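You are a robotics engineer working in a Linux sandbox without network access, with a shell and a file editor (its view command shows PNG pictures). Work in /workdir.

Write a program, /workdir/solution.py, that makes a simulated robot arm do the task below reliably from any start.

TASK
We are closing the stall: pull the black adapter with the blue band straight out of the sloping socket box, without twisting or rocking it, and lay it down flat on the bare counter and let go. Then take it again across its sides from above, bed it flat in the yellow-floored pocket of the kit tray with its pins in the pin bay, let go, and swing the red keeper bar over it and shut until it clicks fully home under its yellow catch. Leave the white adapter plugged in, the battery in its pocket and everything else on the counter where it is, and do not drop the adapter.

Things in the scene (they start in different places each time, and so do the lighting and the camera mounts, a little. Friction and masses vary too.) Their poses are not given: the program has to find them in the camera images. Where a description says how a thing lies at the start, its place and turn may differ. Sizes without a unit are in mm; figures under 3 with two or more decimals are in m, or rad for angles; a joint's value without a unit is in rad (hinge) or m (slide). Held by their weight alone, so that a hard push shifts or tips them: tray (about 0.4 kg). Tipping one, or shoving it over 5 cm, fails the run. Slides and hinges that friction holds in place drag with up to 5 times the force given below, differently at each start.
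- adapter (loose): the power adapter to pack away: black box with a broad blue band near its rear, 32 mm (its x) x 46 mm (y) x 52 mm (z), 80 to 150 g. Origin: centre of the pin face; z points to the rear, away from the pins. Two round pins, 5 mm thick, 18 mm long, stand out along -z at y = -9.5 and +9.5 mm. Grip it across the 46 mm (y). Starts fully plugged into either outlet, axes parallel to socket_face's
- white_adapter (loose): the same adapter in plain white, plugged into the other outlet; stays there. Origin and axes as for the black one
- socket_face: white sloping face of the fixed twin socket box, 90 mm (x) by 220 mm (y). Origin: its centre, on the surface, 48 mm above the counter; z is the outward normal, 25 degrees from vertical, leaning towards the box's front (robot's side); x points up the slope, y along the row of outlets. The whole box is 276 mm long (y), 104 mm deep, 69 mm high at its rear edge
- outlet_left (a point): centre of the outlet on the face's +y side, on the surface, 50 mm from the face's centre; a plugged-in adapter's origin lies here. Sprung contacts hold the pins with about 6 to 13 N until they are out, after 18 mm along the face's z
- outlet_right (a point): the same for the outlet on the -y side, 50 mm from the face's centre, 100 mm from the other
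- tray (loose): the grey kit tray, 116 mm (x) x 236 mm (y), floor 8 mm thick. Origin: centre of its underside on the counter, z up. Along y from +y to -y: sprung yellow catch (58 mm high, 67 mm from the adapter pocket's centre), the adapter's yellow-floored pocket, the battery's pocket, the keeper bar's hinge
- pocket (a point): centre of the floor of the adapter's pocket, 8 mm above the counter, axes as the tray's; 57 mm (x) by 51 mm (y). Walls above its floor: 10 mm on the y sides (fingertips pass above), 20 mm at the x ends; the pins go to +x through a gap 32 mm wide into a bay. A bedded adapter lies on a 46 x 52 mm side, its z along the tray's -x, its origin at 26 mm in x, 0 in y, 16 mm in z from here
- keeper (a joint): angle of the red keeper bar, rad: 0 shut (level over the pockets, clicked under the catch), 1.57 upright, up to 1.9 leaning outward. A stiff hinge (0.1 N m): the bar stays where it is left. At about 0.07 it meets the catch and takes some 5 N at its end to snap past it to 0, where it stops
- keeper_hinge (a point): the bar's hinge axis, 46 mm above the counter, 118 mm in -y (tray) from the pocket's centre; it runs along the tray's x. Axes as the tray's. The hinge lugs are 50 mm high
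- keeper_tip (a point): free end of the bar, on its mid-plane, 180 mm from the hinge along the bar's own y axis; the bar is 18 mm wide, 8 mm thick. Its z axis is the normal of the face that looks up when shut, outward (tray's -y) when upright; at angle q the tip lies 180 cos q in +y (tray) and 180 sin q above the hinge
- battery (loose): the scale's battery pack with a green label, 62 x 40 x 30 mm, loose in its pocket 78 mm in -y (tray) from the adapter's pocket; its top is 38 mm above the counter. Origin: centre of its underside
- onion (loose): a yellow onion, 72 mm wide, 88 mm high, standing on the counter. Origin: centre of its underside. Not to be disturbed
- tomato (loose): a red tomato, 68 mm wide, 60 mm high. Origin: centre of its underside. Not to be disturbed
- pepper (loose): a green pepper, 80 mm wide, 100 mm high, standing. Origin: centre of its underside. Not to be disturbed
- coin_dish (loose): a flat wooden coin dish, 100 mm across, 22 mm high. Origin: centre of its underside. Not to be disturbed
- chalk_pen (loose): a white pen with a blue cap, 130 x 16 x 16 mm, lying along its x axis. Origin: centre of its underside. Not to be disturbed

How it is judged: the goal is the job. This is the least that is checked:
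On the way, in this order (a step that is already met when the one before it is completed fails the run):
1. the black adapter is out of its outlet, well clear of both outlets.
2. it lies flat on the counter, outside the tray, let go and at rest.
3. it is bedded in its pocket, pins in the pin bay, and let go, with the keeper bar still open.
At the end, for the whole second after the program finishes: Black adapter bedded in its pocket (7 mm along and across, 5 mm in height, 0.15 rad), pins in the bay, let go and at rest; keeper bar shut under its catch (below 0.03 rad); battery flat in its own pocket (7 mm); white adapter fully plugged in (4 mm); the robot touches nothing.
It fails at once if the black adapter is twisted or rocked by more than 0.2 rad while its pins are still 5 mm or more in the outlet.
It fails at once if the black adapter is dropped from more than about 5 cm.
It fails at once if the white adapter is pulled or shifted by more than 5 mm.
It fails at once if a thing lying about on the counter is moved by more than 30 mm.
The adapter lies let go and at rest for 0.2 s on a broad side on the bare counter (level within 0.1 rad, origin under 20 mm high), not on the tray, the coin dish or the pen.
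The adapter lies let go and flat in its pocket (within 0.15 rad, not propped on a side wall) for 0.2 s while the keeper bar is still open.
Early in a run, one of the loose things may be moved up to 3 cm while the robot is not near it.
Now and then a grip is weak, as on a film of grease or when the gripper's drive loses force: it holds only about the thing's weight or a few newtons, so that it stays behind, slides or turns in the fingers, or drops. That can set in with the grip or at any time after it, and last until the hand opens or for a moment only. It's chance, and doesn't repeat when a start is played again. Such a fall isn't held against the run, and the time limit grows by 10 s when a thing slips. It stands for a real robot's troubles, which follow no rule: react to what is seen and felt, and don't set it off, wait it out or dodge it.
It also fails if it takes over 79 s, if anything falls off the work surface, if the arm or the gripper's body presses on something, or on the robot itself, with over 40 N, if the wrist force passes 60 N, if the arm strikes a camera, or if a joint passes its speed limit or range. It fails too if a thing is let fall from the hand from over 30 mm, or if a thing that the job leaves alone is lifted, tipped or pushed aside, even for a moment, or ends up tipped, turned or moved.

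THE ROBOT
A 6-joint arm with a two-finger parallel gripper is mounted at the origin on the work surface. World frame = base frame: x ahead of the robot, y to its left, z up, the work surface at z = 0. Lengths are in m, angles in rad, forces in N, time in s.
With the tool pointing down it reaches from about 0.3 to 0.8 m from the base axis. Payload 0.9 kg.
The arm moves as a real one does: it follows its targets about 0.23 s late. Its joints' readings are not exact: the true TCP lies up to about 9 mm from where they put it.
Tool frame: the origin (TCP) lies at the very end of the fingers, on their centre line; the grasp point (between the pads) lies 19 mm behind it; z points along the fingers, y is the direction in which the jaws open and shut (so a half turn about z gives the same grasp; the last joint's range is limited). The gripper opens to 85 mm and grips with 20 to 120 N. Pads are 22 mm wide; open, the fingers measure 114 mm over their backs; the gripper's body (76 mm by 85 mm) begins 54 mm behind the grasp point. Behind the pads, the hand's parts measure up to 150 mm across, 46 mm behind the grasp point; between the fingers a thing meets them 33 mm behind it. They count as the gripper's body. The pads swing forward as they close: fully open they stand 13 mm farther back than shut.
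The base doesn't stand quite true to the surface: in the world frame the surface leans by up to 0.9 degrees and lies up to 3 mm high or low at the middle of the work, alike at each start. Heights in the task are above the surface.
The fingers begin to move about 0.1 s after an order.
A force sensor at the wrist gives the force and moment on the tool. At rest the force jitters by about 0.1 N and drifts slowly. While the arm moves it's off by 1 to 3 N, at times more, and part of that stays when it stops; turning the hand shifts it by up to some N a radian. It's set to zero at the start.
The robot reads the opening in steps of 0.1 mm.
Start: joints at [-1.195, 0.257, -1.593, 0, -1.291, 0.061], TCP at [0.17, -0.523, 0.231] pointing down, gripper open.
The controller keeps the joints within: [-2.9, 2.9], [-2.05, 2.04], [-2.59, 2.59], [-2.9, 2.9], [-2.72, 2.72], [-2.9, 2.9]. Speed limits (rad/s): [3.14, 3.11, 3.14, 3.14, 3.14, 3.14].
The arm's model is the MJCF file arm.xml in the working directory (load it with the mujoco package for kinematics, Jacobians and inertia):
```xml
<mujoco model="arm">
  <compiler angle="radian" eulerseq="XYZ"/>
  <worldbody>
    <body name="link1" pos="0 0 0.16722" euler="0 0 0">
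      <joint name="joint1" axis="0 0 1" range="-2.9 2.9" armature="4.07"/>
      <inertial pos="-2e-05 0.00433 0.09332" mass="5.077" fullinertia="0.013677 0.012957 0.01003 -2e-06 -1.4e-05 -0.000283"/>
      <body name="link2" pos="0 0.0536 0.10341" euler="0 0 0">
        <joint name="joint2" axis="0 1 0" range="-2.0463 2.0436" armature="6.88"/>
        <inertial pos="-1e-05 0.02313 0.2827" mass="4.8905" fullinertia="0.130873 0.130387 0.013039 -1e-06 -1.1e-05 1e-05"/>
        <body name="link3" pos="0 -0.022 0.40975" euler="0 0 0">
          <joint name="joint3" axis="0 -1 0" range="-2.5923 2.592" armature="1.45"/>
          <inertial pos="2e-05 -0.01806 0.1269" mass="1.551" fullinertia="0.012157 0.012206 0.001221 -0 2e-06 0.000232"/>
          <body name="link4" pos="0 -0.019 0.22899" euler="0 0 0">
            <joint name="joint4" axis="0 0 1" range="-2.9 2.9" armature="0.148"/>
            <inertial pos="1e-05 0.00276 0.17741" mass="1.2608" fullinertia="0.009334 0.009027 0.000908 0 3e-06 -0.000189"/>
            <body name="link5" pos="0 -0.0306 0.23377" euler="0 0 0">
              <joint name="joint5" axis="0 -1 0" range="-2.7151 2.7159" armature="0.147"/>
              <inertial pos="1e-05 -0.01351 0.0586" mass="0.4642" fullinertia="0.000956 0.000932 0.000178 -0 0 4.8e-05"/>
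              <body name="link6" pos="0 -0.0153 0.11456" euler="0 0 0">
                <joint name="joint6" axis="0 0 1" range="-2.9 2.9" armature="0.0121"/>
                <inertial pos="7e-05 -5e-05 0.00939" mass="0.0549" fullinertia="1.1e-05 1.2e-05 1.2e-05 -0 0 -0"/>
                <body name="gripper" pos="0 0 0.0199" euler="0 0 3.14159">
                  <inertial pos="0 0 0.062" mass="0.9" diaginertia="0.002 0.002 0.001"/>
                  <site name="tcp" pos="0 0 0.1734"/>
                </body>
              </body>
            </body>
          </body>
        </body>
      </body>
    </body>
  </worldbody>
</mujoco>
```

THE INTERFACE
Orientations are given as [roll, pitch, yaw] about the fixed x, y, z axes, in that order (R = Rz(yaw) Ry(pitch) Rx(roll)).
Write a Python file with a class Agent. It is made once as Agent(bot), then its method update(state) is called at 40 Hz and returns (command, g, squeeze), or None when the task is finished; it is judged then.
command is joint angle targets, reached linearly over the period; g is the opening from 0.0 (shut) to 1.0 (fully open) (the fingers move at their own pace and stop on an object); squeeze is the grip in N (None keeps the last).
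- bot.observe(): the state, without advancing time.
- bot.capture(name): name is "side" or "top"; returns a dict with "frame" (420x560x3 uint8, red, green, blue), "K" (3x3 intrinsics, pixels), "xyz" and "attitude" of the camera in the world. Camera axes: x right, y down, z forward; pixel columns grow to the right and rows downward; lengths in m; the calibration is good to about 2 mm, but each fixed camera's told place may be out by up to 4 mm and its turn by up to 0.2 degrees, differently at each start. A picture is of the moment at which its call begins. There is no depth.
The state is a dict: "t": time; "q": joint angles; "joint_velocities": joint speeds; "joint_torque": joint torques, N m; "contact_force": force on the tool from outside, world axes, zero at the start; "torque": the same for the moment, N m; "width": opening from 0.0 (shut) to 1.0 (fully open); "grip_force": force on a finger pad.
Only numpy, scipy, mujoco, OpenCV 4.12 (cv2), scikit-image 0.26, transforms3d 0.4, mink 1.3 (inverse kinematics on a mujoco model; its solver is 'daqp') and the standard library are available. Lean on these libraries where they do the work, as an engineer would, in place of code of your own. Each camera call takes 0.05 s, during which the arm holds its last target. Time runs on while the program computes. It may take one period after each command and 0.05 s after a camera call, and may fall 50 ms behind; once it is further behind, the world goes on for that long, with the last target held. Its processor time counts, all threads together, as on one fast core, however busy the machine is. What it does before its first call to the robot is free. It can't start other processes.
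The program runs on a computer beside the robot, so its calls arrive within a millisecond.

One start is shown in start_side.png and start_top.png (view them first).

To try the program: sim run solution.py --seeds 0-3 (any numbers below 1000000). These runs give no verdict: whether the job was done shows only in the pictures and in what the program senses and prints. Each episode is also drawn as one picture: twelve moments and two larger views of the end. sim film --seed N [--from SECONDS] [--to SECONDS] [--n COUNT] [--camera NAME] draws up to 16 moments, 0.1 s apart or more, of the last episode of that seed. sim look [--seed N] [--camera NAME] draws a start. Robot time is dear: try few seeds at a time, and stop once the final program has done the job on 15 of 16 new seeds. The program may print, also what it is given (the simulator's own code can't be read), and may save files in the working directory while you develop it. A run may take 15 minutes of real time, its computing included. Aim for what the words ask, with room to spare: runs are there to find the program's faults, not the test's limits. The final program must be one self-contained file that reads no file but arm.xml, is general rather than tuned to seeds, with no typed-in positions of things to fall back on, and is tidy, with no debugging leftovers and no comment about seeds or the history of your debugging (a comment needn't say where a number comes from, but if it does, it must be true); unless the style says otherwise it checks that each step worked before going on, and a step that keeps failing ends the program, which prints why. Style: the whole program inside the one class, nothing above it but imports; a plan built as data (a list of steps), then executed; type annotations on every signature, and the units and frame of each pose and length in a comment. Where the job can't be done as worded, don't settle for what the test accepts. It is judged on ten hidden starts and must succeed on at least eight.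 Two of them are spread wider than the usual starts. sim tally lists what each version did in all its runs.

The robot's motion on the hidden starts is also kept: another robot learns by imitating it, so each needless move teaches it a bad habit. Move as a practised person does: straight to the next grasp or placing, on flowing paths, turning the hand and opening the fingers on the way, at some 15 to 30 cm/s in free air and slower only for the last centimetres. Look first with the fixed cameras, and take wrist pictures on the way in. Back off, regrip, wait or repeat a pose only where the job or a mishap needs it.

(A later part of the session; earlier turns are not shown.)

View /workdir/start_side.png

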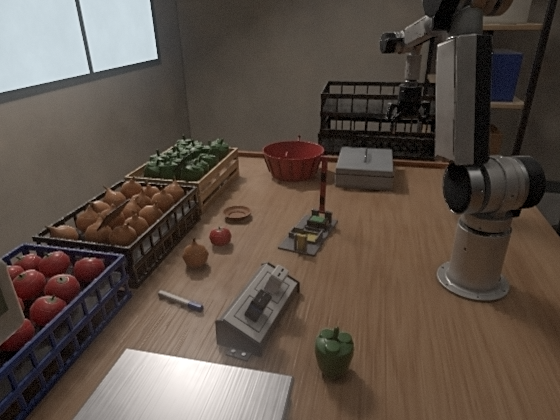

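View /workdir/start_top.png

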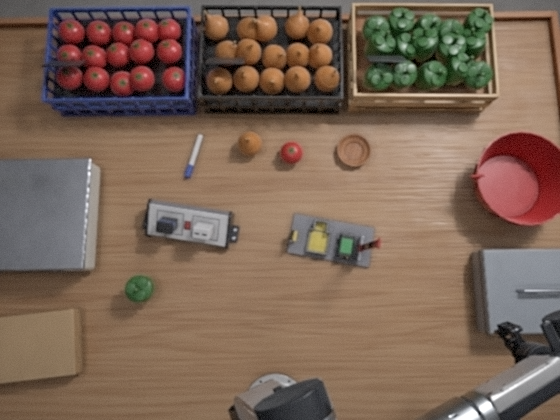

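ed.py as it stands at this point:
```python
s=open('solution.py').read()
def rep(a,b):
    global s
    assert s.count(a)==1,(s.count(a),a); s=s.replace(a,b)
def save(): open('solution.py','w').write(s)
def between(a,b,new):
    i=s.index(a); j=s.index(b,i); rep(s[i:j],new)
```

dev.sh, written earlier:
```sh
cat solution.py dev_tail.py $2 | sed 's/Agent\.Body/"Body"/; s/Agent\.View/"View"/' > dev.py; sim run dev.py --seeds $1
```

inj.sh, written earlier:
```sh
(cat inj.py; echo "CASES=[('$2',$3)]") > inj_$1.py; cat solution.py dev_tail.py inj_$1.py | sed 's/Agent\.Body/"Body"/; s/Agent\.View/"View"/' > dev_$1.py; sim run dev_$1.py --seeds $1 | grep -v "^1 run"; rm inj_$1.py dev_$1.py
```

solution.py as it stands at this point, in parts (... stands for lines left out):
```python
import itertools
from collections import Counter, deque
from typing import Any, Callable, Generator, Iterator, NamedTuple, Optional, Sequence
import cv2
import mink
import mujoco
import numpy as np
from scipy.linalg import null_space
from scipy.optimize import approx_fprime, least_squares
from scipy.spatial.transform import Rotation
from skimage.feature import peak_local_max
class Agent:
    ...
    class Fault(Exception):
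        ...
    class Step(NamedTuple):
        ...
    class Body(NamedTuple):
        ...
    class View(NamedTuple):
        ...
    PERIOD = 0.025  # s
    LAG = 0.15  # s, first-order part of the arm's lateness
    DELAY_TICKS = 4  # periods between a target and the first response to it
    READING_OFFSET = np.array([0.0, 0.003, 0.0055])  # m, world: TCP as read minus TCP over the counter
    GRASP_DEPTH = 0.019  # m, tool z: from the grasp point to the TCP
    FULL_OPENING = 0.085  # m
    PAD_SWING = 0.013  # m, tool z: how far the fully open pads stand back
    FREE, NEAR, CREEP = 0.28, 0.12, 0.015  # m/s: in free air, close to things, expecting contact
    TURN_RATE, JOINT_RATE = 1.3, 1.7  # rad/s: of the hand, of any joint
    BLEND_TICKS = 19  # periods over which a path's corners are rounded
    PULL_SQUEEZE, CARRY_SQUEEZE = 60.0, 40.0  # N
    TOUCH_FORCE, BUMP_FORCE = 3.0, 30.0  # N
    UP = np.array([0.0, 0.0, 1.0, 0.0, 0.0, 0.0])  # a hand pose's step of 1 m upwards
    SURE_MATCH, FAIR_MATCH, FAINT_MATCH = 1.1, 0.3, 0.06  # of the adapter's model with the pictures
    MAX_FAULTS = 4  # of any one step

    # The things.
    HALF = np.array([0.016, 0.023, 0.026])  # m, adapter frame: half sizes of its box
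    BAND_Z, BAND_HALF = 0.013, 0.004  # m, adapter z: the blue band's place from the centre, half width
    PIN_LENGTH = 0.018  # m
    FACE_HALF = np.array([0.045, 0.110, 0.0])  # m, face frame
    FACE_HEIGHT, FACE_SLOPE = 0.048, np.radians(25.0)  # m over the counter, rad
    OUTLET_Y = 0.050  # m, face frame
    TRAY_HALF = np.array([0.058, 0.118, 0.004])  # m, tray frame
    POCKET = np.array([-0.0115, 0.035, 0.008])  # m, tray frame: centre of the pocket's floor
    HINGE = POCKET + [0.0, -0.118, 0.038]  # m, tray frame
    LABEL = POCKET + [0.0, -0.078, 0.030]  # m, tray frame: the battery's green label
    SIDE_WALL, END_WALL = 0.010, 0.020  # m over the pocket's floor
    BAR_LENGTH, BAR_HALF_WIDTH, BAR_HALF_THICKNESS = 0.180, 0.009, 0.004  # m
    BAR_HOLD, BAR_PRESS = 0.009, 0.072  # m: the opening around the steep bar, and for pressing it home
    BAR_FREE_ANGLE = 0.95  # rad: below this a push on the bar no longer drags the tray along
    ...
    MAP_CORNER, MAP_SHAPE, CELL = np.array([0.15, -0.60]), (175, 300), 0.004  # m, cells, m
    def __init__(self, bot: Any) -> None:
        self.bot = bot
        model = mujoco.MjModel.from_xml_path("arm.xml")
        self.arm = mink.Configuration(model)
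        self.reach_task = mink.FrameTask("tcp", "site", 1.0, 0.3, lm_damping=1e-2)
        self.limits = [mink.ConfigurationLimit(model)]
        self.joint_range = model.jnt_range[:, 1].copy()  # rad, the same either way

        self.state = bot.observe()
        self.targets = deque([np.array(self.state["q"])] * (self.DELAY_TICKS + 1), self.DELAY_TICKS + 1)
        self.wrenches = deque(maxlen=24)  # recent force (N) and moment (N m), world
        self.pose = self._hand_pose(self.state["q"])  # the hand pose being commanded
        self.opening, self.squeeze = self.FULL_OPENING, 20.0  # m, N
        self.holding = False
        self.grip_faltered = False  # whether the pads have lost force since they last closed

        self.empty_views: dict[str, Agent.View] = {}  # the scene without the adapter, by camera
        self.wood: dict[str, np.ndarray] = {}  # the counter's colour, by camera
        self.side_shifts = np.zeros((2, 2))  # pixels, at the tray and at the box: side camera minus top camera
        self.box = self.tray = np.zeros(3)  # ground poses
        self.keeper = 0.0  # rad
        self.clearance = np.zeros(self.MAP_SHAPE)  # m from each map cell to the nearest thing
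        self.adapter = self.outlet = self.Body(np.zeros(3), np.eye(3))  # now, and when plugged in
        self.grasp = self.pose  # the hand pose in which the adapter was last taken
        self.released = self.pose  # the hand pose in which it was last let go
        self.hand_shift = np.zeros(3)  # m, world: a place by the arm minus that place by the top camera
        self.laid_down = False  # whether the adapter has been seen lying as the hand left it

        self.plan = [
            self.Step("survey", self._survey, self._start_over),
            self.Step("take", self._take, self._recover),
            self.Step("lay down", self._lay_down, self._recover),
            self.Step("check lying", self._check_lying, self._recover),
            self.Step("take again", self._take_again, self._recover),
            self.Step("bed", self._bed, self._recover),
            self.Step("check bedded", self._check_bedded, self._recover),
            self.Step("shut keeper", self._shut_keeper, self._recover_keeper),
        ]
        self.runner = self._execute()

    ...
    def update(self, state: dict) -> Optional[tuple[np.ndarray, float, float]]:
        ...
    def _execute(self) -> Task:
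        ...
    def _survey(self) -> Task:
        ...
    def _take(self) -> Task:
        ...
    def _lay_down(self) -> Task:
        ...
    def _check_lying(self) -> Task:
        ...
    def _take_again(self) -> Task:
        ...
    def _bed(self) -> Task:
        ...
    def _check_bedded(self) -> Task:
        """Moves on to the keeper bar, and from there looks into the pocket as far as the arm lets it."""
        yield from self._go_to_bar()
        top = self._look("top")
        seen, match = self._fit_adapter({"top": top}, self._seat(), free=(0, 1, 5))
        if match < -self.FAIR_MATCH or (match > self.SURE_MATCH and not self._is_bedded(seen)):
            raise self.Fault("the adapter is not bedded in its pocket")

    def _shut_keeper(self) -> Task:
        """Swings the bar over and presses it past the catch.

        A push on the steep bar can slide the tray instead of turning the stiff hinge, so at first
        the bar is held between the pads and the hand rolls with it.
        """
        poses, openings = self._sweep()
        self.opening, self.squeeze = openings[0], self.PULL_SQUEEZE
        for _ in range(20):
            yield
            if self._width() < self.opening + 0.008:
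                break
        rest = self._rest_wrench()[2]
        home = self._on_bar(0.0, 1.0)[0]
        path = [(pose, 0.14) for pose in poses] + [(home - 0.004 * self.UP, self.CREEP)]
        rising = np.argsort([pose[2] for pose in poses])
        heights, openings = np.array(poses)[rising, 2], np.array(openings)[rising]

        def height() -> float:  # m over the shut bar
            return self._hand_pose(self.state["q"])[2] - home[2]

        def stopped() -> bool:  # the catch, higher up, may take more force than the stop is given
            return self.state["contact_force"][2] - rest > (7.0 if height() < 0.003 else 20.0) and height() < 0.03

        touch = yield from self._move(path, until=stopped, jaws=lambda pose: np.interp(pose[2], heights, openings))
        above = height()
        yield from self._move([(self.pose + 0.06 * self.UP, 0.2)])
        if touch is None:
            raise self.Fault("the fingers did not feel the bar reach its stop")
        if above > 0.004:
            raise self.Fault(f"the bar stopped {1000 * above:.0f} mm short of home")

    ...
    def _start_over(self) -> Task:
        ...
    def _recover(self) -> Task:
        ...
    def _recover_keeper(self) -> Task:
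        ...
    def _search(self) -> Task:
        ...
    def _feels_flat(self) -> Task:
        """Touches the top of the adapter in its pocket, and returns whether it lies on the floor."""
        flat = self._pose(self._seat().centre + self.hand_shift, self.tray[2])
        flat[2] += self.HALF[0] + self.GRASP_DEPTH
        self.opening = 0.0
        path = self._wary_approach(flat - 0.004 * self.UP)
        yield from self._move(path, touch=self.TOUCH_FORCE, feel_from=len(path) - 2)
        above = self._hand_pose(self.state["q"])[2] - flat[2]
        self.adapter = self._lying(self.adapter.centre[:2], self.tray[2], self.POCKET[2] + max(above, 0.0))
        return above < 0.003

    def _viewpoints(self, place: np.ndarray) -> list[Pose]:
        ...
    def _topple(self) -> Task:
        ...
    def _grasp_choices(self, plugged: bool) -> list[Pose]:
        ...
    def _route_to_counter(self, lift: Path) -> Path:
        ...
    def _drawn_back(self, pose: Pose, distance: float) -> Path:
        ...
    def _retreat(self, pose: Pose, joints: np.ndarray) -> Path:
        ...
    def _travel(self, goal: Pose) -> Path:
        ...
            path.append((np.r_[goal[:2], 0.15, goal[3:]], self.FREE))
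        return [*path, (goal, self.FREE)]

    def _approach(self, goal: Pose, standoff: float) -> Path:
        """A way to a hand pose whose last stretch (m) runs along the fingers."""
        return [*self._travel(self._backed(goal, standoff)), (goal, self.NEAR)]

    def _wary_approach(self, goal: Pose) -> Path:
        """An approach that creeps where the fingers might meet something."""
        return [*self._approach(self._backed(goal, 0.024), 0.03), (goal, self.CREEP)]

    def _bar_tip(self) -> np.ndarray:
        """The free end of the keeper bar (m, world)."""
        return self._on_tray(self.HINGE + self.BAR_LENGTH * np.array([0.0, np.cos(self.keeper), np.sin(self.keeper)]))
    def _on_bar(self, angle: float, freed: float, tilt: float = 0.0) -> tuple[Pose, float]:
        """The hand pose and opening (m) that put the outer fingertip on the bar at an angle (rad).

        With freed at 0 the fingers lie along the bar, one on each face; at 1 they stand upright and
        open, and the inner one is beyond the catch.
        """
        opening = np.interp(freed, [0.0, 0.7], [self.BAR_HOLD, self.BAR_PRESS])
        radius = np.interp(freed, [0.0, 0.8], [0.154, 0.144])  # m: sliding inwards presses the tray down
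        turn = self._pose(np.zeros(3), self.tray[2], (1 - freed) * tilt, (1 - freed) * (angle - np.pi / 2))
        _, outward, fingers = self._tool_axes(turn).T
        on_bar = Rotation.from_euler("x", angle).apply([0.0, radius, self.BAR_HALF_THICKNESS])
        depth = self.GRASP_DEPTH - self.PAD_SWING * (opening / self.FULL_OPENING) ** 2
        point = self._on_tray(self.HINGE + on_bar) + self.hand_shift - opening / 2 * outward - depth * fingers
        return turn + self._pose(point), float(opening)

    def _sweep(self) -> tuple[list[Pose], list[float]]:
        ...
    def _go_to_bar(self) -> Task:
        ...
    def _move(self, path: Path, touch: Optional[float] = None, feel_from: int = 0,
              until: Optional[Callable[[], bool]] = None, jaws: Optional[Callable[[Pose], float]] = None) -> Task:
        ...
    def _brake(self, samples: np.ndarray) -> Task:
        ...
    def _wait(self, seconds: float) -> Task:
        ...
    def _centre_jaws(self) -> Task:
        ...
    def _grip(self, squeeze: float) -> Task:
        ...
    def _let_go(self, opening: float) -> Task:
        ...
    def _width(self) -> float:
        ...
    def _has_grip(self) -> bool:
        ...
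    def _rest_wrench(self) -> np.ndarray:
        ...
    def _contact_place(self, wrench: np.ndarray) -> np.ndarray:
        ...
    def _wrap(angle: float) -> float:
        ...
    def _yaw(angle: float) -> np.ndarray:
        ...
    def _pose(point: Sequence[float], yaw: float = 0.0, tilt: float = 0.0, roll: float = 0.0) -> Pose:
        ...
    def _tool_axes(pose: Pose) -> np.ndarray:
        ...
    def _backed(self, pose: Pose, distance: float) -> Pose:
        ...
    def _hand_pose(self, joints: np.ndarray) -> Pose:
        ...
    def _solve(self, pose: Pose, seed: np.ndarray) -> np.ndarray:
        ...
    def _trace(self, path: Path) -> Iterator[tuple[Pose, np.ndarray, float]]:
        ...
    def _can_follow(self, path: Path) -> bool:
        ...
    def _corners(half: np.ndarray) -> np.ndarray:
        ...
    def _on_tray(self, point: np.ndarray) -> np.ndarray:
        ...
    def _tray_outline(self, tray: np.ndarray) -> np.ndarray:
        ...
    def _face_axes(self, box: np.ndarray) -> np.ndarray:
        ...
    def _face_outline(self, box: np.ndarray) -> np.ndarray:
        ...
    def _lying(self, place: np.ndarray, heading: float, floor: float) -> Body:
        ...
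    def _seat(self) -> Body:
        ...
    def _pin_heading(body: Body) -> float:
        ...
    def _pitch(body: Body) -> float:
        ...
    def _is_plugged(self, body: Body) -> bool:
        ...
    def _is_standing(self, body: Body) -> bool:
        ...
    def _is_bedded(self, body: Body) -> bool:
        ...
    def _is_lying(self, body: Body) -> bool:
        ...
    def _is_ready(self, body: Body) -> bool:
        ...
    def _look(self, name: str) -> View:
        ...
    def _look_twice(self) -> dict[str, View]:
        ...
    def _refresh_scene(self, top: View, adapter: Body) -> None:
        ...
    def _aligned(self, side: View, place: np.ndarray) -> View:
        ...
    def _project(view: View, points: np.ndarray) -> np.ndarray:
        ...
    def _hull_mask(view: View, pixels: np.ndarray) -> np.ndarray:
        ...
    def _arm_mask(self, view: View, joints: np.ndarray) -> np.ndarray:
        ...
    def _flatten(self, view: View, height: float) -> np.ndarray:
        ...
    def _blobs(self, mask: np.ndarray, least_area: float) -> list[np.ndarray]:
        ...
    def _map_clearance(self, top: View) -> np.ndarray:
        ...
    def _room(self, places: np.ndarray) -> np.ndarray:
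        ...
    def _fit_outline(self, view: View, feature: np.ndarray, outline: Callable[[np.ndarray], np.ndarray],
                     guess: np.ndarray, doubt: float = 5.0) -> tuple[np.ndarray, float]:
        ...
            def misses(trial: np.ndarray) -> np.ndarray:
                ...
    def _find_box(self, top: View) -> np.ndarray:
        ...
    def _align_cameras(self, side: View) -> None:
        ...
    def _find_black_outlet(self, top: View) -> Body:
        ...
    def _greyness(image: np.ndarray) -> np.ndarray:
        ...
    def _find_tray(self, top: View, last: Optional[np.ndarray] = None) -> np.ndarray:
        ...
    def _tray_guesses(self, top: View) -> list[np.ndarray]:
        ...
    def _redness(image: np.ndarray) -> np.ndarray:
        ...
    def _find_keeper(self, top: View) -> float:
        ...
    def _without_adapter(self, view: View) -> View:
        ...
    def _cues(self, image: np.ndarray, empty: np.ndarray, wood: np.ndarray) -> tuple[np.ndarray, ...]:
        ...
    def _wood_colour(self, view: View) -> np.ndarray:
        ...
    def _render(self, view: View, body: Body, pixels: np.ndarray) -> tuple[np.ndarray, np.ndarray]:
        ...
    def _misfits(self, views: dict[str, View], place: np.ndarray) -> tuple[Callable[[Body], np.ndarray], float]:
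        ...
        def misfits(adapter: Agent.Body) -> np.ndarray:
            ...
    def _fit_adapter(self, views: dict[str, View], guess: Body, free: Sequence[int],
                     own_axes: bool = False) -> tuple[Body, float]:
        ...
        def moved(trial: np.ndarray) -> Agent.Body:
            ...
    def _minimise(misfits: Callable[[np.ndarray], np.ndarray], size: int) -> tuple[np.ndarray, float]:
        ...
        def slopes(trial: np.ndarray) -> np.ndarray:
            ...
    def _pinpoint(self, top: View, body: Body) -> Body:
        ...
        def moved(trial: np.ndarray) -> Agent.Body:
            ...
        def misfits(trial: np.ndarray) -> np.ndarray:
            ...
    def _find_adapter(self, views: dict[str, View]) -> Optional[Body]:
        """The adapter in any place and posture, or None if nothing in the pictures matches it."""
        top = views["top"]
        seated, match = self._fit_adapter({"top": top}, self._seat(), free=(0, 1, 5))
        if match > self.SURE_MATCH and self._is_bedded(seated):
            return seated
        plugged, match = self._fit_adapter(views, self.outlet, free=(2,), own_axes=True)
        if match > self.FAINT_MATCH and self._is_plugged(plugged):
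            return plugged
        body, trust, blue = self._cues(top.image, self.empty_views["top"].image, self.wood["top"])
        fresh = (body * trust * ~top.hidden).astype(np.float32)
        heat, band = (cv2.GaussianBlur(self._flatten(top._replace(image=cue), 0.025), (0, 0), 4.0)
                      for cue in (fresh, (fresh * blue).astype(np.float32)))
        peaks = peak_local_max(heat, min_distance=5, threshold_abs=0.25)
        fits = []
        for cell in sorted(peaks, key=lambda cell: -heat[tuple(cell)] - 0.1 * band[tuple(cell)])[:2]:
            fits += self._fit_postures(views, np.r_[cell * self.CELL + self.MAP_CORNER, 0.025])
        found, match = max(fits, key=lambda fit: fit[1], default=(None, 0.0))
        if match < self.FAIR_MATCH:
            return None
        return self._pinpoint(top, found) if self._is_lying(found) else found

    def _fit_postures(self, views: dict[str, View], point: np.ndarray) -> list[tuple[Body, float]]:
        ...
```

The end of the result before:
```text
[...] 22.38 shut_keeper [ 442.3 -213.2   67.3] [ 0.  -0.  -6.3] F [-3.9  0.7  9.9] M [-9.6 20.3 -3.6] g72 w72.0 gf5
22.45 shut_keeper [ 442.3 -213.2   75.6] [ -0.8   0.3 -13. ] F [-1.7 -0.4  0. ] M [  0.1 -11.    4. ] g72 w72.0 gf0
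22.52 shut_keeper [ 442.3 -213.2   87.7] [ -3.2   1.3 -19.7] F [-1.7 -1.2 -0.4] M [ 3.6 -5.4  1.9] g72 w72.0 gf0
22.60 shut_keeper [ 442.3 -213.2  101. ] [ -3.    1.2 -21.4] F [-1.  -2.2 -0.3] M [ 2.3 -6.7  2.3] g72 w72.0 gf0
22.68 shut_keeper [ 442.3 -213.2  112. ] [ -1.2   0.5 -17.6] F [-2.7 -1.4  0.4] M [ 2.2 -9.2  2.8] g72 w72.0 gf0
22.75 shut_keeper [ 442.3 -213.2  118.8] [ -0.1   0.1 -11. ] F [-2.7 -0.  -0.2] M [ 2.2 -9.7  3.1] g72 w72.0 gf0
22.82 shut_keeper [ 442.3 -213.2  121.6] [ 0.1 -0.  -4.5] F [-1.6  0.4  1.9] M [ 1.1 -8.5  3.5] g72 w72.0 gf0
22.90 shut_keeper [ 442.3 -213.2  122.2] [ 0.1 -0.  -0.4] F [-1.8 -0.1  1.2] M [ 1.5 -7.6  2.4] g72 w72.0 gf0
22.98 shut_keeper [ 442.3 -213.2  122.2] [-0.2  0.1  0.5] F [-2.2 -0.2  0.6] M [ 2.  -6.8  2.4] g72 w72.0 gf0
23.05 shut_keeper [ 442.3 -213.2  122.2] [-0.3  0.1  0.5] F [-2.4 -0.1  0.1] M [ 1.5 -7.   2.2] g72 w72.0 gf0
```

```bash
cd /workdir; python - <<'E'
from ed import *
rep("(opening / self.FULL_OPENING) ** 2","(opening / self.FULL_OPENING) ** 3")
rep("self.opening, self.squeeze = openings[0], self.PULL_SQUEEZE","self.opening, self.squeeze = openings[0], self.BAR_SQUEEZE")
rep("PULL_SQUEEZE, CARRY_SQUEEZE = 60.0, 40.0","PULL_SQUEEZE, CARRY_SQUEEZE, BAR_SQUEEZE = 60.0, 40.0, 30.0")
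rep("""        radius = np.interp(freed, [0.0, 0.8], [0.154, 0.144])  # m: sliding inwards presses the tray down
""","""        # m: easing outwards keeps the pads from jamming on the steep bar; sliding inwards presses the tray down
        radius = np.interp(angle, [0.3, self.BAR_FREE_ANGLE, 1.4], [0.144, 0.1545, 0.153])
""")
rep("(match > self.SURE_MATCH and not self._is_bedded(seen))","(match > self.FAIR_MATCH and not self._is_bedded(seen))")
rep('''        seated, match = self._fit_adapter({"top": top}, self._seat(), free=(0, 1, 5))
        if match > self.SURE_MATCH and self._is_bedded(seated):
            return seated
''','')
rep('''        return self._pinpoint(top, found) if self._is_lying(found) else found
''','''        # Its height is hard to see, so whatever looks bedded from above is left for the fingers to feel.
        seated, seat_match = self._fit_adapter({"top": top}, self._seat(), free=(0, 1, 5))
        misfits, unexplained = self._misfits({"top": top}, found.centre)
        if self._is_bedded(seated) and seat_match > unexplained - np.square(misfits(found)).sum() - 0.12:
            return seated
        return self._pinpoint(top, found) if self._is_lying(found) else found
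''')
rep('''    def _wary_approach(self, goal: Pose) -> Path:
        """An approach that creeps where the fingers might meet something."""''','''    def _wary_approach(self, goal: Pose, stretch: float = 0.024) -> Path:
        """An approach that creeps over a last stretch (m) on which the fingers might meet something."""''')
rep("self._backed(goal, 0.024)","self._backed(goal, stretch)")
rep("self._wary_approach(flat - 0.004 * self.UP)","self._wary_approach(flat - 0.004 * self.UP, 0.034)")
save()
E
cat >> dev_tail.py <<'E'
    def _execute(s):
        yield from Base._execute(s)
        s.tag='inspect'; t0=s.tray.copy()
        yield from s._move(s._travel(s._viewpoints(s.tray[:2])[0])); top=s._look('top'); s._look('side')
        best=max((s._fit_outline(top,s._greyness(top.image),s._tray_outline,t0+[0,d,0]) for d in(0,.012,.024,-.012)),key=lambda r:r[1]); s.tray=best[0]
        F=max(np.linalg.norm(r['contact_force']) for r in s.log if r['tag']=='shut_keeper') if any(r['tag']=='shut_keeper' for r in s.log) else 0
        print('END tray moved',((s.tray-t0)*1000).round(1),round(best[1],2),'bar',s._find_keeper(top),'keeperF',round(F,1))
E
sh inj.sh 10 lay_down 1.2;  sh inj.sh 12 bed 1.6;  sh inj.sh 16 bed 0.8; sh inj.sh 17 bed 2.4;  sh inj.sh 18 lay_down 1.05
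```

```text
seed 10: stopped at 13.39 s: the force at the wrist passed 60 N (13.39 s, 0.19 s of it while the program computed)
  peaks (forces smoothed over 0.04 s; joint_speed as a share of its limit): {'wrist_N': 60.34, 'joint_speed': 0.48}
  printed:
    [0.0 survey] [0.2 take] centred 6.8 [5.2 lay down] INJECT lay_down 1.2 [ 0.478  0.183  0.148 -0.214 -0.497  0.   ]
    7.2 s, lay down: the adapter slipped out of the fingers
    [7.2 recover] found (array([0.336, 0.157, 0.026]), 'up', array([ 0.,  0., -1.]), 'head', 0.64) 0.17
    13.3 s, lay down: the hand bumped into something
    [13.3 recover] [13.3 lay down] 
seed 10 drawn, picture: /workdir/pics/film_51_10.png
seed 12: ran (40.7 s, 1.02 s of it while the program computed)
  peaks (forces smoothed over 0.04 s; joint_speed as a share of its limit): {'wrist_N': 23.78, 'joint_speed': 0.39}
  printed:
    [0.0 survey] [0.2 take] centred 0.0 [5.3 lay down] touch z 26.9 at [43. -9.] [-2.6  0.7 13.6] [9.1 check lying] fit [1.  1.7 0. ] 0.019 1.29 tray [ 434.4 -303.3  -21.3]
    pin [1.  0.9] -0.012 [10.2 take again] [11.9 bed] INJECT bed 1.6 [ 0.425 -0.265  0.1   -0.021  0.     0.   ]
    14.4 s, bed: the adapter slipped out of the fingers
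    [14.4 recover] found (array([ 0.426, -0.262,  0.024]), 'up', array([1., 0., 0.]), 'head', -0.02) 0.31
    touch z 59.7 at [-1.  1.] [-1.9  0.9 11.3] [20.1 check bedded] touch z 59.7 at [-2.  1.] [-2.7  3.2 20.3] 20.2 s, check bedded: the fingers met something on the way to the bar
    [20.2 recover] found (array([ 0.426, -0.262,  0.024]), 'up', array([1., 0., 0.]), 'head', -0.02) 0.31
    touch z 59.7 at [-1. -6.] [-2.2  1.4 11. ] [25.9 check bedded] touch z 59.7 at [-2. -3.] [-3.6  2.2 20.3] 25.9 s, check bedded: the fingers met something on the way to the bar
    [25.9 recover] found (array([ 0.426, -0.262,  0.024]), 'up', array([1., 0., 0.]), 'head', -0.02) 0.31
    touch z 59.7 at [10.  9.] [-2.5  0.5 10.7] [31.6 check bedded] touch z 59.7 at [1. 2.] [-3.7  1.7 19.8] 31.6 s, check bedded: the fingers met something on the way to the bar
    [31.6 recover] found (array([ 0.426, -0.262,  0.024]), 'up', array([1., 0., 0.]), 'head', -0.01) 0.29
    touch z 59.7 at [-3. 10.] [-1.9  0.6 11.1] [37.3 check bedded] touch z 59.7 at [-3.  7.] [-3.5  1.4 20.5] 37.3 s, check bedded: the fingers met something on the way to the bar
    Giving up: 'check bedded' keeps failing.
    END tray moved [-0.  -0.   0.5] 0.93 bar 1.82 keeperF 0
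    logs/r516_301.pkl
seed 12 drawn, picture: /workdir/pics/film_52_12.png
seed 16: stopped at 18.02 s: the force at the wrist passed 60 N (18.02 s, 0.17 s of it while the program computed)
  peaks (forces smoothed over 0.04 s; joint_speed as a share of its limit): {'wrist_N': 67.12, 'joint_speed': 0.51}
  printed:
    [0.0 survey] [0.2 take] centred 3.7 [5.4 lay down] touch z 25.2 at [49. -6.] [-1.8  0.4  6.6] [9.1 check lying] fit [ 2.2 -4.8  0. ] -0.029 1.36 tray [ 567.7 -224.3   94.1]
    pin [ 1.9 -5.4] -0.031 [10.2 take again] [11.9 bed] INJECT bed 0.8 [ 0.539 -0.046  0.108  0.083  0.     0.   ]
    13.6 s, bed: the adapter slipped out of the fingers
    [13.6 recover] pin [ -4.  -71.5] 0.026 found (array([ 0.533, -0.071,  0.016]), 'up', array([1., 0., 0.]), 'head', 0.12) 0.17
    [16.1 take again] touch z 61.7 at [ -1. -43.] [-17.5  10.1  98.9] 18.0 s, take again: there is no room for the fingers beside the adapter
    [18.0 recover] 
seed 16 drawn, picture: /workdir/pics/film_53_16.png
seed 17: ran (43.89 s, 0.29 s of it while the program computed)
  peaks (forces smoothed over 0.04 s; joint_speed as a share of its limit): {'wrist_N': 26.87, 'joint_speed': 0.46}
  printed:
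    [0.0 survey] [0.2 take] centred -3.3 [5.2 lay down] touch z 22.2 at [52. 16.] [-3.8  2.  17.7] [9.2 check lying] fit [-2.7  5.4  0. ] 0.009 1.28 tray [ 600.6 -212.4   41.8]
    pin [-2.3  6.2] 0.007 [10.2 take again] [11.9 bed] 12.6 s, bed: the adapter slipped out of the fingers
    [12.6 recover] pin [-3.6  6.9] 0.016 found (array([ 0.456, -0.073,  0.016]), 'up', array([1., 0., 0.]), 'head', 0.05) 0.28
    [14.2 take again] [16.7 bed] INJECT bed 2.4 [ 0.59  -0.185  0.055  0.039  0.     0.   ]
    touch z 47.5 at [-97.  35.] [ 5.7 -1.5  6.2] touch z 47.5 at [-3.  4.] [-5.2  2.3 30.8] touch z 47.5 at [ 7. -3.] [-4.2  1.9 28.9] touch z 47.5 at [1. 0.] [-3.4  3.6 27.2] 22.7 s, bed: the adapter does not go into the pocket
    [22.7 recover] [22.7 lay down] 22.7 s, lay down: the hand bumped into something
    [22.7 recover] [22.7 lay down] touch z 39.7 at [ -8. -19.] [0.6 0.6 3.5] [25.5 check lying] fit [0.1 6.7 0. ] -0.004 1.41 tray [ 601.1 -217.2   30.9]
    pin [0.4 7.6] 0.005 [26.9 take again] [28.8 bed] touch z 47.6 at [  4. -21.] [-1.1  0.5  5.5] touch z 37.8 at [10. 10.] [-0.9  0.1  6.3] [33.6 check bedded] fit [-0.3 -0.6  0. ] 0.002 0.66 tray [ 601.1 -217.2   30.9]
    [35.9 shut keeper] touch z 60.8 at [ 14. -13.] [-3.  -1.5  3.1] 40.4 s: the adapter is bedded and the keeper bar is shut.
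    END tray moved [-0.1  0.5  2.3] 0.91 bar 0.02 keeperF 12.3
    logs/r499_150.pkl
seed 17 drawn, picture: /workdir/pics/film_54_17.png
seed 18: ran (62.6 s, 2.02 s of it while the program computed)
  peaks (forces smoothed over 0.04 s; joint_speed as a share of its limit): {'wrist_N': 49.27, 'joint_speed': 0.43}
  printed:
    [0.0 survey] [0.2 take] centred 0.0 [5.5 lay down] INJECT lay_down 1.05 [ 0.548  0.267  0.151 -0.23  -0.561  0.   ]
    7.5 s, lay down: the adapter slipped out of the fingers
    [7.5 recover] pin [272.  760.9] 1.747 found (array([0.332, 0.266, 0.016]), 'up', array([1., 0., 0.]), 'head', 0.49) 0.13
    [9.2 take] touch z 39.6 at [-15.  62.] [-0.  -1.3  6.5] 13.0 s, take: the fingers shut to 0 mm, not on the adapter's sides
    [13.0 recover] pin [268.5 766.1] 1.74 found (array([0.33 , 0.27 , 0.016]), 'up', array([1., 0., 0.]), 'head', 0.48) 0.15
    [14.7 take] touch z 42.3 at [-19.  69.] [ 0.1 -1.2  6.8] 18.1 s, take: the fingers shut to 0 mm, not on the adapter's sides
    [18.1 recover] pin [273.6 753.5] 1.747 found (array([0.336, 0.258, 0.016]), 'up', array([ 1., -0.,  0.]), 'head', 0.49) 0.13
    [19.9 take] touch z 33.4 at [-19.  64.] [ 0.7 -1.7  8.1] [23.6 lay down] touch z 38.6 at [-21.   9.] [ 1.4 -1.1 20.2] [27.0 check lying] fit [-4.2  3.3  0. ] -0.02 0.76 tray [ 511.7 -244.8  140.8]
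    pin [-4.1  3.2] 0.005 found (array([ 0.446, -0.047,  0.016]), 'up', array([1., 0., 0.]), 'head', 0.15) 0.15
    [28.3 take again] [30.2 bed] touch z 35.3 at [ 27. -24.] [-1.  -0.   4.1] 34.2 s, bed: the adapter may have slid in the fingers
    [34.2 recover] found (array([ 0.496, -0.211,  0.024]), 'up', array([1., 0., 0.]), 'head', 0.14) 0.43
    touch z 59.5 at [ 13. -27.] [-1.4  1.   7.3] [40.4 check bedded] touch z 59.5 at [-2. -8.] [-2.3  2.9 16.3] 40.5 s, check bedded: the fingers met something on the way to the bar
    [40.5 recover] found (array([ 0.496, -0.211,  0.024]), 'up', array([1., 0., 0.]), 'head', 0.15) 0.6
    touch z 59.5 at [8. 5.] [-1.3 -0.1  8.5] [46.6 check bedded] touch z 59.5 at [0. 5.] [-2.9  0.5 17.2] 46.7 s, check bedded: the fingers met something on the way to the bar
    [46.7 recover] found (array([ 0.495, -0.211,  0.024]), 'up', array([1., 0., 0.]), 'head', 0.15) 0.56
    touch z 59.5 at [ 6. -2.] [-1.2  0.1  8.4] [52.8 check bedded] touch z 59.5 at [-1.  1.] [-2.8  0.9 17.1] 52.9 s, check bedded: the fingers met something on the way to the bar
    [52.9 recover] found (array([ 0.495, -0.211,  0.024]), 'up', array([1., 0., 0.]), 'head', 0.15) 0.59
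    touch z 59.5 at [-3. -0.] [-1.1  0.2  9. ] [59.0 check bedded] touch z 59.5 at [-3.  4.] [-2.1  1.8 17.2] 59.1 s, check bedded: the fingers met something on the way to the bar
    Giving up: 'check bedded' keeps failing.
    END tray moved [-0.2  0.4  2.1] 0.95 bar 1.68 keeperF 0
    logs/r581_227.pkl
seed 18 drawn, picture: /workdir/pics/film_55_18.png
```

```bash
cd /workdir && sed -n 1,420p solution.py
```

```bash
cd /workdir && sed -n 421,800p solution.py
```

```bash
cd /workdir && sed -n 801,1200p solution.py
```

```bash
cd /workdir && cat dev.sh inj.sh dev_tail.py ed.py pl.py; ls; sim tally | tail -40
```

```text
import itertools
from collections import Counter, deque
from typing import Any, Callable, Generator, Iterator, NamedTuple, Optional, Sequence

import cv2
import mink
import mujoco
import numpy as np
from scipy.linalg import null_space
from scipy.optimize import approx_fprime, least_squares
from scipy.spatial.transform import Rotation
from skimage.feature import peak_local_max


class Agent:
    """Unplugs the black adapter, lays it down, beds it in the tray and shuts the keeper bar.

    Units are m, rad, N and s. Positions are in the world frame, with z = 0 on the counter,
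    unless a comment names another frame. Three kinds of pose are used:
      hand pose    [x, y, z, yaw, tilt, roll]: the grasp point; the heading of the hand, square to the
                   jaws; the lean of the fingers from straight down towards that heading, and to its left.
      ground pose  [x, y, yaw]: a thing that stands on the counter (socket box, tray).
      Body         the adapter: the centre of its box, and its own axes as matrix columns.
    """

    class Fault(Exception):
        """A step did not have the effect it should have had."""

    class Step(NamedTuple):
        name: str
        action: Callable[[], Generator]
        recovery: Callable[[], Generator]  # run after a fault; returns the step to go on with

    class Body(NamedTuple):
        centre: np.ndarray  # m, world
        axes: np.ndarray  # rotation, adapter to world

    class View(NamedTuple):
        image: np.ndarray  # red, green, blue as floats
        matrix: np.ndarray  # 3 x 4, world (m) to pixels
        eye: np.ndarray  # m, world
        focal: float  # pixels
        hidden: np.ndarray  # true where the arm may cover the scene

    Pose = np.ndarray  # a hand pose
    Path = Sequence[tuple[np.ndarray, float]]  # hand poses, each with the speed (m/s) towards it
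    Task = Generator[None, None, Any]  # yields once per control period

    # The arm.
    PERIOD = 0.025  # s
    LAG = 0.15  # s, first-order part of the arm's lateness
    DELAY_TICKS = 4  # periods between a target and the first response to it
    READING_OFFSET = np.array([0.0, 0.003, 0.0055])  # m, world: TCP as read minus TCP over the counter
    GRASP_DEPTH = 0.019  # m, tool z: from the grasp point to the TCP
    FULL_OPENING = 0.085  # m
    PAD_SWING = 0.013  # m, tool z: how far the fully open pads stand back
    FREE, NEAR, CREEP = 0.28, 0.12, 0.015  # m/s: in free air, close to things, expecting contact
    TURN_RATE, JOINT_RATE = 1.3, 1.7  # rad/s: of the hand, of any joint
    BLEND_TICKS = 19  # periods over which a path's corners are rounded
    PULL_SQUEEZE, CARRY_SQUEEZE, BAR_SQUEEZE = 60.0, 40.0, 30.0  # N
    TOUCH_FORCE, BUMP_FORCE = 3.0, 30.0  # N
    UP = np.array([0.0, 0.0, 1.0, 0.0, 0.0, 0.0])  # a hand pose's step of 1 m upwards
    SURE_MATCH, FAIR_MATCH, FAINT_MATCH = 1.1, 0.3, 0.06  # of the adapter's model with the pictures
    MAX_FAULTS = 4  # of any one step

    # The things.
    HALF = np.array([0.016, 0.023, 0.026])  # m, adapter frame: half sizes of its box
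    BAND_Z, BAND_HALF = 0.013, 0.004  # m, adapter z: the blue band's place from the centre, half width
    PIN_LENGTH = 0.018  # m
    FACE_HALF = np.array([0.045, 0.110, 0.0])  # m, face frame
    FACE_HEIGHT, FACE_SLOPE = 0.048, np.radians(25.0)  # m over the counter, rad
    OUTLET_Y = 0.050  # m, face frame
    TRAY_HALF = np.array([0.058, 0.118, 0.004])  # m, tray frame
    POCKET = np.array([-0.0115, 0.035, 0.008])  # m, tray frame: centre of the pocket's floor
    HINGE = POCKET + [0.0, -0.118, 0.038]  # m, tray frame
    LABEL = POCKET + [0.0, -0.078, 0.030]  # m, tray frame: the battery's green label
    SIDE_WALL, END_WALL = 0.010, 0.020  # m over the pocket's floor
    BAR_LENGTH, BAR_HALF_WIDTH, BAR_HALF_THICKNESS = 0.180, 0.009, 0.004  # m
    BAR_HOLD, BAR_PRESS = 0.009, 0.072  # m: the opening around the steep bar, and for pressing it home
    BAR_FREE_ANGLE = 0.95  # rad: below this a push on the bar no longer drags the tray along

    # The map of the counter: rows run along world x, columns along world y.
    MAP_CORNER, MAP_SHAPE, CELL = np.array([0.15, -0.60]), (175, 300), 0.004  # m, cells, m

    def __init__(self, bot: Any) -> None:
        self.bot = bot
        model = mujoco.MjModel.from_xml_path("arm.xml")
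        self.arm = mink.Configuration(model)
        self.reach_task = mink.FrameTask("tcp", "site", 1.0, 0.3, lm_damping=1e-2)
        self.limits = [mink.ConfigurationLimit(model)]
        self.joint_range = model.jnt_range[:, 1].copy()  # rad, the same either way

        self.state = bot.observe()
        self.targets = deque([np.array(self.state["q"])] * (self.DELAY_TICKS + 1), self.DELAY_TICKS + 1)
        self.wrenches = deque(maxlen=24)  # recent force (N) and moment (N m), world
        self.pose = self._hand_pose(self.state["q"])  # the hand pose being commanded
        self.opening, self.squeeze = self.FULL_OPENING, 20.0  # m, N
        self.holding = False
        self.grip_faltered = False  # whether the pads have lost force since they last closed

        self.empty_views: dict[str, Agent.View] = {}  # the scene without the adapter, by camera
        self.wood: dict[str, np.ndarray] = {}  # the counter's colour, by camera
        self.side_shifts = np.zeros((2, 2))  # pixels, at the tray and at the box: side camera minus top camera
        self.box = self.tray = np.zeros(3)  # ground poses
        self.keeper = 0.0  # rad
        self.clearance = np.zeros(self.MAP_SHAPE)  # m from each map cell to the nearest thing
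        self.adapter = self.outlet = self.Body(np.zeros(3), np.eye(3))  # now, and when plugged in
        self.grasp = self.pose  # the hand pose in which the adapter was last taken
        self.released = self.pose  # the hand pose in which it was last let go
        self.hand_shift = np.zeros(3)  # m, world: a place by the arm minus that place by the top camera
        self.laid_down = False  # whether the adapter has been seen lying as the hand left it

        self.plan = [
            self.Step("survey", self._survey, self._start_over),
            self.Step("take", self._take, self._recover),
            self.Step("lay down", self._lay_down, self._recover),
            self.Step("check lying", self._check_lying, self._recover),
            self.Step("take again", self._take_again, self._recover),
            self.Step("bed", self._bed, self._recover),
            self.Step("check bedded", self._check_bedded, self._recover),
            self.Step("shut keeper", self._shut_keeper, self._recover_keeper),
        ]
        self.runner = self._execute()

    # ------------------------------------------------------------------ running the plan

    def update(self, state: dict) -> Optional[tuple[np.ndarray, float, float]]:
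        self.state = state
        self.wrenches.append(np.r_[state["contact_force"], state["torque"]])
        try:
            next(self.runner)
        except StopIteration:
            return None
        target = self._solve(self.pose, self.targets[-1])
        lead = (target - self.targets[-1]) * self.LAG / self.PERIOD
        self.targets.append(target)
        # The lead cancels the arm's lag; the correction works against the friction in its joints.
        correction = np.clip(self.targets[0] - self.state["q"], -0.005, 0.005)
        command = np.clip(target + lead + correction, -self.joint_range, self.joint_range)
        return command, self.opening / self.FULL_OPENING, self.squeeze

    def _execute(self) -> Task:
        names = [step.name for step in self.plan]
        faults: Counter = Counter()
        index, recovering = 0, False
        while index < len(self.plan):
            step = self.plan[index]
            try:
                if recovering:
                    index, recovering = names.index((yield from step.recovery())), False
                else:
                    yield from step.action()
                    index += 1
            except self.Fault as fault:
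                print(f"{self.state['t']:.1f} s, {step.name}: {fault}")
                faults[step.name] += 1
                if faults[step.name] >= self.MAX_FAULTS:
                    print(f"Giving up: '{step.name}' keeps failing.")
                    return
                recovering = True
        print(f"{self.state['t']:.1f} s: the adapter is bedded and the keeper bar is shut.")

    # ------------------------------------------------------------------ the steps

    def _survey(self) -> Task:
        """Finds the socket box, the black adapter, the tray and the keeper bar."""
        top, side = self._look("top"), self._look("side")
        self.box = self._find_box(top)
        self.tray = self._find_tray(top)
        self.keeper = self._find_keeper(top)
        self.adapter = self.outlet = self._find_black_outlet(top)
        self._align_cameras(side)
        side = self._aligned(side, self.outlet.centre)
        self.empty_views = {"top": self._without_adapter(top), "side": self._without_adapter(side)}
        self.wood = {name: self._wood_colour(view) for name, view in self.empty_views.items()}
        self.clearance = self._map_clearance(top)
        yield

    def _take(self) -> Task:
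        """Grips the adapter, wherever it is, so that a turn about the jaws will lay it flat."""
        plugged = self._is_plugged(self.adapter)
        grasps = self._grasp_choices(plugged)
        paths = (self._approach(grasp, 0.07) if plugged else self._wary_approach(grasp) for grasp in grasps)
        path = next((path for path in paths if self._can_follow(path)), None)
        if path is None:
            raise self.Fault("the adapter is out of reach")
        self.opening = 0.066 if self._is_lying(self.adapter) else 0.070
        touch = yield from self._move(path, touch=8.0 if plugged else 4.0, feel_from=len(path) - 2)
        if plugged:
            if touch is not None:
                raise self.Fault("the fingers met something on the way to the adapter")
            top = self._look("top")
            self.tray = self._find_tray(top, self.tray)
            self._refresh_scene(top, self.adapter)
            yield from self._centre_jaws()
        elif touch is not None:  # among other things: grip as deep as the pads have room to swing
            yield from self._move([(self.pose + 0.007 * self.UP, self.NEAR)])
        yield from self._grip(self.PULL_SQUEEZE if plugged else self.CARRY_SQUEEZE)

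    def _lay_down(self) -> Task:
        """Draws the adapter out along its pins, or lifts it, and lays it flat on the bare counter."""
        if self._is_plugged(self.adapter):
            out = self._pose(self.outlet.axes[:, 2])
            path = [(self.pose + (self.PIN_LENGTH + 0.004) * out, 0.05), (self.pose + 0.085 * out, 0.18)]
        else:
            path = [(self.pose + max(0.125 - self.pose[2], 0.07) * self.UP, 0.18)]
        path = self._route_to_counter(path)
        if (yield from self._move(path, touch=self.TOUCH_FORCE, feel_from=len(path) - 3)) is None:
            raise self.Fault("the adapter did not meet the counter")
        yield from self._let_go(0.070)

    def _check_lying(self) -> Task:
        """Draws the hand back just far enough to see the adapter and the tray in one picture."""
        yield from self._move(self._retreat(self.released, self.targets[-1]))
        top = self._look("top")
        self.tray = self._find_tray(top, self.tray)
        heading = self._pin_heading(self.adapter) + self.released[3] - self.grasp[3]
        expected = self._lying(self.released[:2], heading, 0.0)
        seen, match = self._fit_adapter({"top": top}, expected, free=(0, 1, 5))
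        seen = self._pinpoint(top, seen) if match > self.SURE_MATCH else self._find_adapter({"top": top})
        if seen is None or not self._is_lying(seen):
            raise self.Fault("the adapter is not to be seen lying flat")
        self._refresh_scene(top, seen)
        jaws = expected.axes[:, 1]
        across = (expected.centre - seen.centre - self.hand_shift) @ jaws
        turned = self._wrap(self._pin_heading(seen) - heading)
        if abs(across) > 0.015 or abs(turned) > 0.15:
            raise self.Fault("the adapter does not lie as it was put down")
        # The jaws had the adapter centred, so along them it shows how arm and camera disagree.
        self.hand_shift, self.laid_down = self.hand_shift + across * jaws, True
        self.adapter = self._lying(seen.centre[:2], heading + turned / 2, 0.0)
        if not self._is_ready(self.adapter):
            raise self.Fault("the adapter does not yet lie in line with the pocket")

    def _take_again(self) -> Task:
        """Grips the lying adapter from above, high enough for the fingertips to clear the pocket."""
        point = self.adapter.centre + self.hand_shift + [0.0, 0.0, 0.014]
        grasp = self._pose(point, self._pin_heading(self.adapter))
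        self.opening = 0.066
        if (yield from self._move(self._approach(grasp, 0.035), touch=8.0)) is not None:
            self.laid_down = False
            raise self.Fault("there is no room for the fingers beside the adapter")
        yield from self._grip(self.CARRY_SQUEEZE)

    def _bed(self) -> Task:
        """Lowers the adapter into the pocket, stepping aside from any wall that it lands on."""
        seat = self._seat()
        turn = self._wrap(self.tray[2] - self._pin_heading(self.adapter))
        offset = self._yaw(turn) @ (self.grasp[:3] - self.hand_shift - self.adapter.centre)
        goal = self._pose(seat.centre + offset + self.hand_shift, self.grasp[3] + turn)
        height = 0.078 + offset[2] + self.HALF[0]  # m: carries the adapter over the catch
        path = [(np.r_[self.pose[:2], height, self.pose[3:]], 0.2), (np.r_[goal[:2], height, goal[3:]], 0.22),
                (goal + (self.END_WALL + 0.007) * self.UP, self.NEAR)]
        for _ in range(4):
            path.append((goal - 0.004 * self.UP, self.CREEP))
            touch = yield from self._move(path, touch=self.TOUCH_FORCE, feel_from=len(path) - 2)
            above = self._hand_pose(self.state["q"])[2] - goal[2]
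            # The height of the contact tells a wall's top from the floor, and which pair of walls it is.
            misses = np.abs(above - np.array([self.END_WALL, self.SIDE_WALL]))
            if touch is not None and misses.min() < 0.002:
                axis = self._yaw(self.tray[2])[:, misses.argmin()]
                goal[:3] -= 0.0025 * np.sign(touch @ axis) * axis
                path = [(self.pose + 0.004 * self.UP, 0.04), (goal + (above + 0.005) * self.UP, 0.02)]
            elif above < self.END_WALL:
                yield from self._let_go(0.062)
                if touch is None or abs(above) > 0.002 or self.grip_faltered:
                    raise self.Fault("the adapter may have slid in the fingers")
                return
            else:
                break
        raise self.Fault("the adapter does not go into the pocket")

    def _check_bedded(self) -> Task:
        """Moves on to the keeper bar, and from there looks into the pocket as far as the arm lets it."""
        yield from self._go_to_bar()
        top = self._look("top")
        seen, match = self._fit_adapter({"top": top}, self._seat(), free=(0, 1, 5))
        if match < -self.FAIR_MATCH or (match > self.FAIR_MATCH and not self._is_bedded(seen)):
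            raise self.Fault("the adapter is not bedded in its pocket")

    def _shut_keeper(self) -> Task:
        """Swings the bar over and presses it past the catch.

        A push on the steep bar can slide the tray instead of turning the stiff hinge, so at first
        the bar is held between the pads and the hand rolls with it.
        """
        poses, openings = self._sweep()
        self.opening, self.squeeze = openings[0], self.BAR_SQUEEZE
        for _ in range(20):
            yield
            if self._width() < self.opening + 0.008:
                break
        rest = self._rest_wrench()[2]
        home = self._on_bar(0.0, 1.0)[0]
        path = [(pose, 0.14) for pose in poses] + [(home - 0.004 * self.UP, self.CREEP)]
        rising = np.argsort([pose[2] for pose in poses])
        heights, openings = np.array(poses)[rising, 2], np.array(openings)[rising]

        def height() -> float:  # m over the shut bar
            return self._hand_pose(self.state["q"])[2] - home[2]

        def stopped() -> bool:  # the catch, higher up, may take more force than the stop is given
            return self.state["contact_force"][2] - rest > (7.0 if height() < 0.003 else 20.0) and height() < 0.03

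        touch = yield from self._move(path, until=stopped, jaws=lambda pose: np.interp(pose[2], heights, openings))
        above = height()
        yield from self._move([(self.pose + 0.06 * self.UP, 0.2)])
        if touch is None:
            raise self.Fault("the fingers did not feel the bar reach its stop")
        if above > 0.004:
            raise self.Fault(f"the bar stopped {1000 * above:.0f} mm short of home")

    # ------------------------------------------------------------------ recovering from faults

    def _start_over(self) -> Task:
        yield from self._wait(0.2)
        return "survey"

    def _recover(self) -> Task:
        """Finds out where the adapter is, and names the step that takes it on from there."""
        if self.holding and self._has_grip():
            return "lay down"
        self.holding = False
        self.opening = max(self._width(), 0.062) if self._width() > 0.02 else 0.0
        yield from self._search()
        if self._is_plugged(self.adapter):
            return "take"
        if self._is_standing(self.adapter):
            yield from self._topple()
            yield from self._search()
            if self._is_standing(self.adapter):
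                raise self.Fault("the adapter still stands on a narrow side")
        if self._is_bedded(self.adapter) and self.laid_down:
            return "check bedded" if (yield from self._feels_flat()) else "take"
        return "take again" if self._is_ready(self.adapter) else "take"

    def _recover_keeper(self) -> Task:
        self.opening = max(self._width(), 0.044)
        yield from self._move([(self._backed(self.pose, 0.05), self.NEAR)])
        yield from self._move(self._travel(self._viewpoints(self.tray[:2])[0]))
        top = self._look("top")
        self.tray = self._find_tray(top, self.tray)
        self.keeper = max(self._find_keeper(top), 0.1)
        yield from self._go_to_bar()
        return "shut keeper"

    def _search(self) -> Task:
        """Looks for the adapter: first in its outlet, then with the arm drawn out of the way."""
        if self._is_plugged(self.adapter):
            yield from self._wait(0.2)
            seen, match = self._fit_adapter(self._look_twice(), self.outlet, free=(2,), own_axes=True)
            if match > self.FAINT_MATCH and self._is_plugged(seen):
                self.adapter = seen
                return
        for viewpoint in self._viewpoints(self.pose[:2])[:3]:
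            yield from self._move(self._travel(viewpoint))
            views = self._look_twice()
            self.tray = self._find_tray(views["top"], self.tray)
            seen = self._find_adapter(views)
            if seen is not None:
                self.adapter = seen
                return
        raise self.Fault("the adapter is nowhere to be seen")

    def _feels_flat(self) -> Task:
        """Touches the top of the adapter in its pocket, and returns whether it lies on the floor."""
        flat = self._pose(self._seat().centre + self.hand_shift, self.tray[2])
        flat[2] += self.HALF[0] + self.GRASP_DEPTH
        self.opening = 0.0
        path = self._wary_approach(flat - 0.004 * self.UP, 0.034)
        yield from self._move(path, touch=self.TOUCH_FORCE, feel_from=len(path) - 2)
        above = self._hand_pose(self.state["q"])[2] - flat[2]
        self.adapter = self._lying(self.adapter.centre[:2], self.tray[2], self.POCKET[2] + max(above, 0.0))
        return above < 0.003

    def _viewpoints(self, place: np.ndarray) -> list[Pose]:
        """Hand poses drawn in towards the base, first those that best uncover a place (m, world x and y)."""
        top, own_bearing = self.empty_views["top"], np.arctan2(place[1], place[0])
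        around = np.mgrid[-0.12:0.121:0.03, -0.09:0.091:0.03, 0:1].reshape(3, -1).T + np.r_[place, 0.02]
        columns, rows = np.clip(self._project(top, around), 0, np.array(top.hidden.shape[::-1]) - 1).astype(int).T
        rated = []
        for turn in (0.0, -0.45, 0.45, -0.9, 0.9):
            bearing = np.clip(own_bearing + turn, -1.1, 0.9)
            pose = self._pose([0.28 * np.cos(bearing), 0.28 * np.sin(bearing), 0.20], bearing)
            *_, (_, joints, _) = self._trace([(pose, self.FREE)])
            rated.append((self._arm_mask(top, joints)[rows, columns].mean() + 0.1 * abs(turn), pose))
        return [pose for _, pose in sorted(rated, key=lambda pair: pair[0])]

    def _topple(self) -> Task:
        """Takes an adapter that stands on a narrow side by its top, and tips it over onto a broad one."""
        centre, axes = self.adapter.centre + self.hand_shift, self.adapter.axes
        # m, of the grasp point over the counter: with the pins to one side, a fingertip has to stay above them
        height = 2 * centre[2] + (0.009 if abs(axes[2, 1]) > 0.7 else 0.0)
        ways = [sign * axes[:2, 0] / np.linalg.norm(axes[:2, 0]) for sign in (1.0, -1.0)]
        ways.sort(key=lambda way: -self._room(centre[:2] + np.outer([0.04, 0.08, 0.12], way)).min())
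        for way in ways:
            heading = np.arctan2(way[1], way[0])
            yaw = self.pose[3] + self._wrap(2 * (heading - self.pose[3])) / 2
            arc = []
            for angle in np.linspace(0.0, 0.9, 6):  # rad, about its lower edge, raised a little
                along = self.HALF[0] * (1 - np.cos(angle)) + height * np.sin(angle)
                level = (self.HALF[0] + 0.005) * np.sin(angle) + height * np.cos(angle)
                arc.append((self._pose([*centre[:2] + along * way, level], yaw, -angle * np.cos(yaw - heading)), 0.1))
            approach = self._wary_approach(arc[0][0])
            if self._can_follow([*approach, *arc]):
                self.opening = 0.078
                if (yield from self._move(approach, touch=4.0, feel_from=len(approach) - 2)) is not None:
                    yield from self._move([(self.pose + 0.005 * self.UP, self.NEAR)])
                yield from self._grip(self.CARRY_SQUEEZE)
                yield from self._move([(self.pose + 0.003 * self.UP, self.NEAR), *arc[1:]])
                yield from self._let_go(0.078)
                return
        raise self.Fault("the adapter stands where the hand cannot tip it over")

    # ------------------------------------------------------------------ planning hand poses

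    def _grasp_choices(self, plugged: bool) -> list[Pose]:
        """Hand poses across the adapter's 46 mm, best first."""
        centre, axes = self.adapter
        heading, pitch = self._pin_heading(self.adapter), self._pitch(self.adapter)
```

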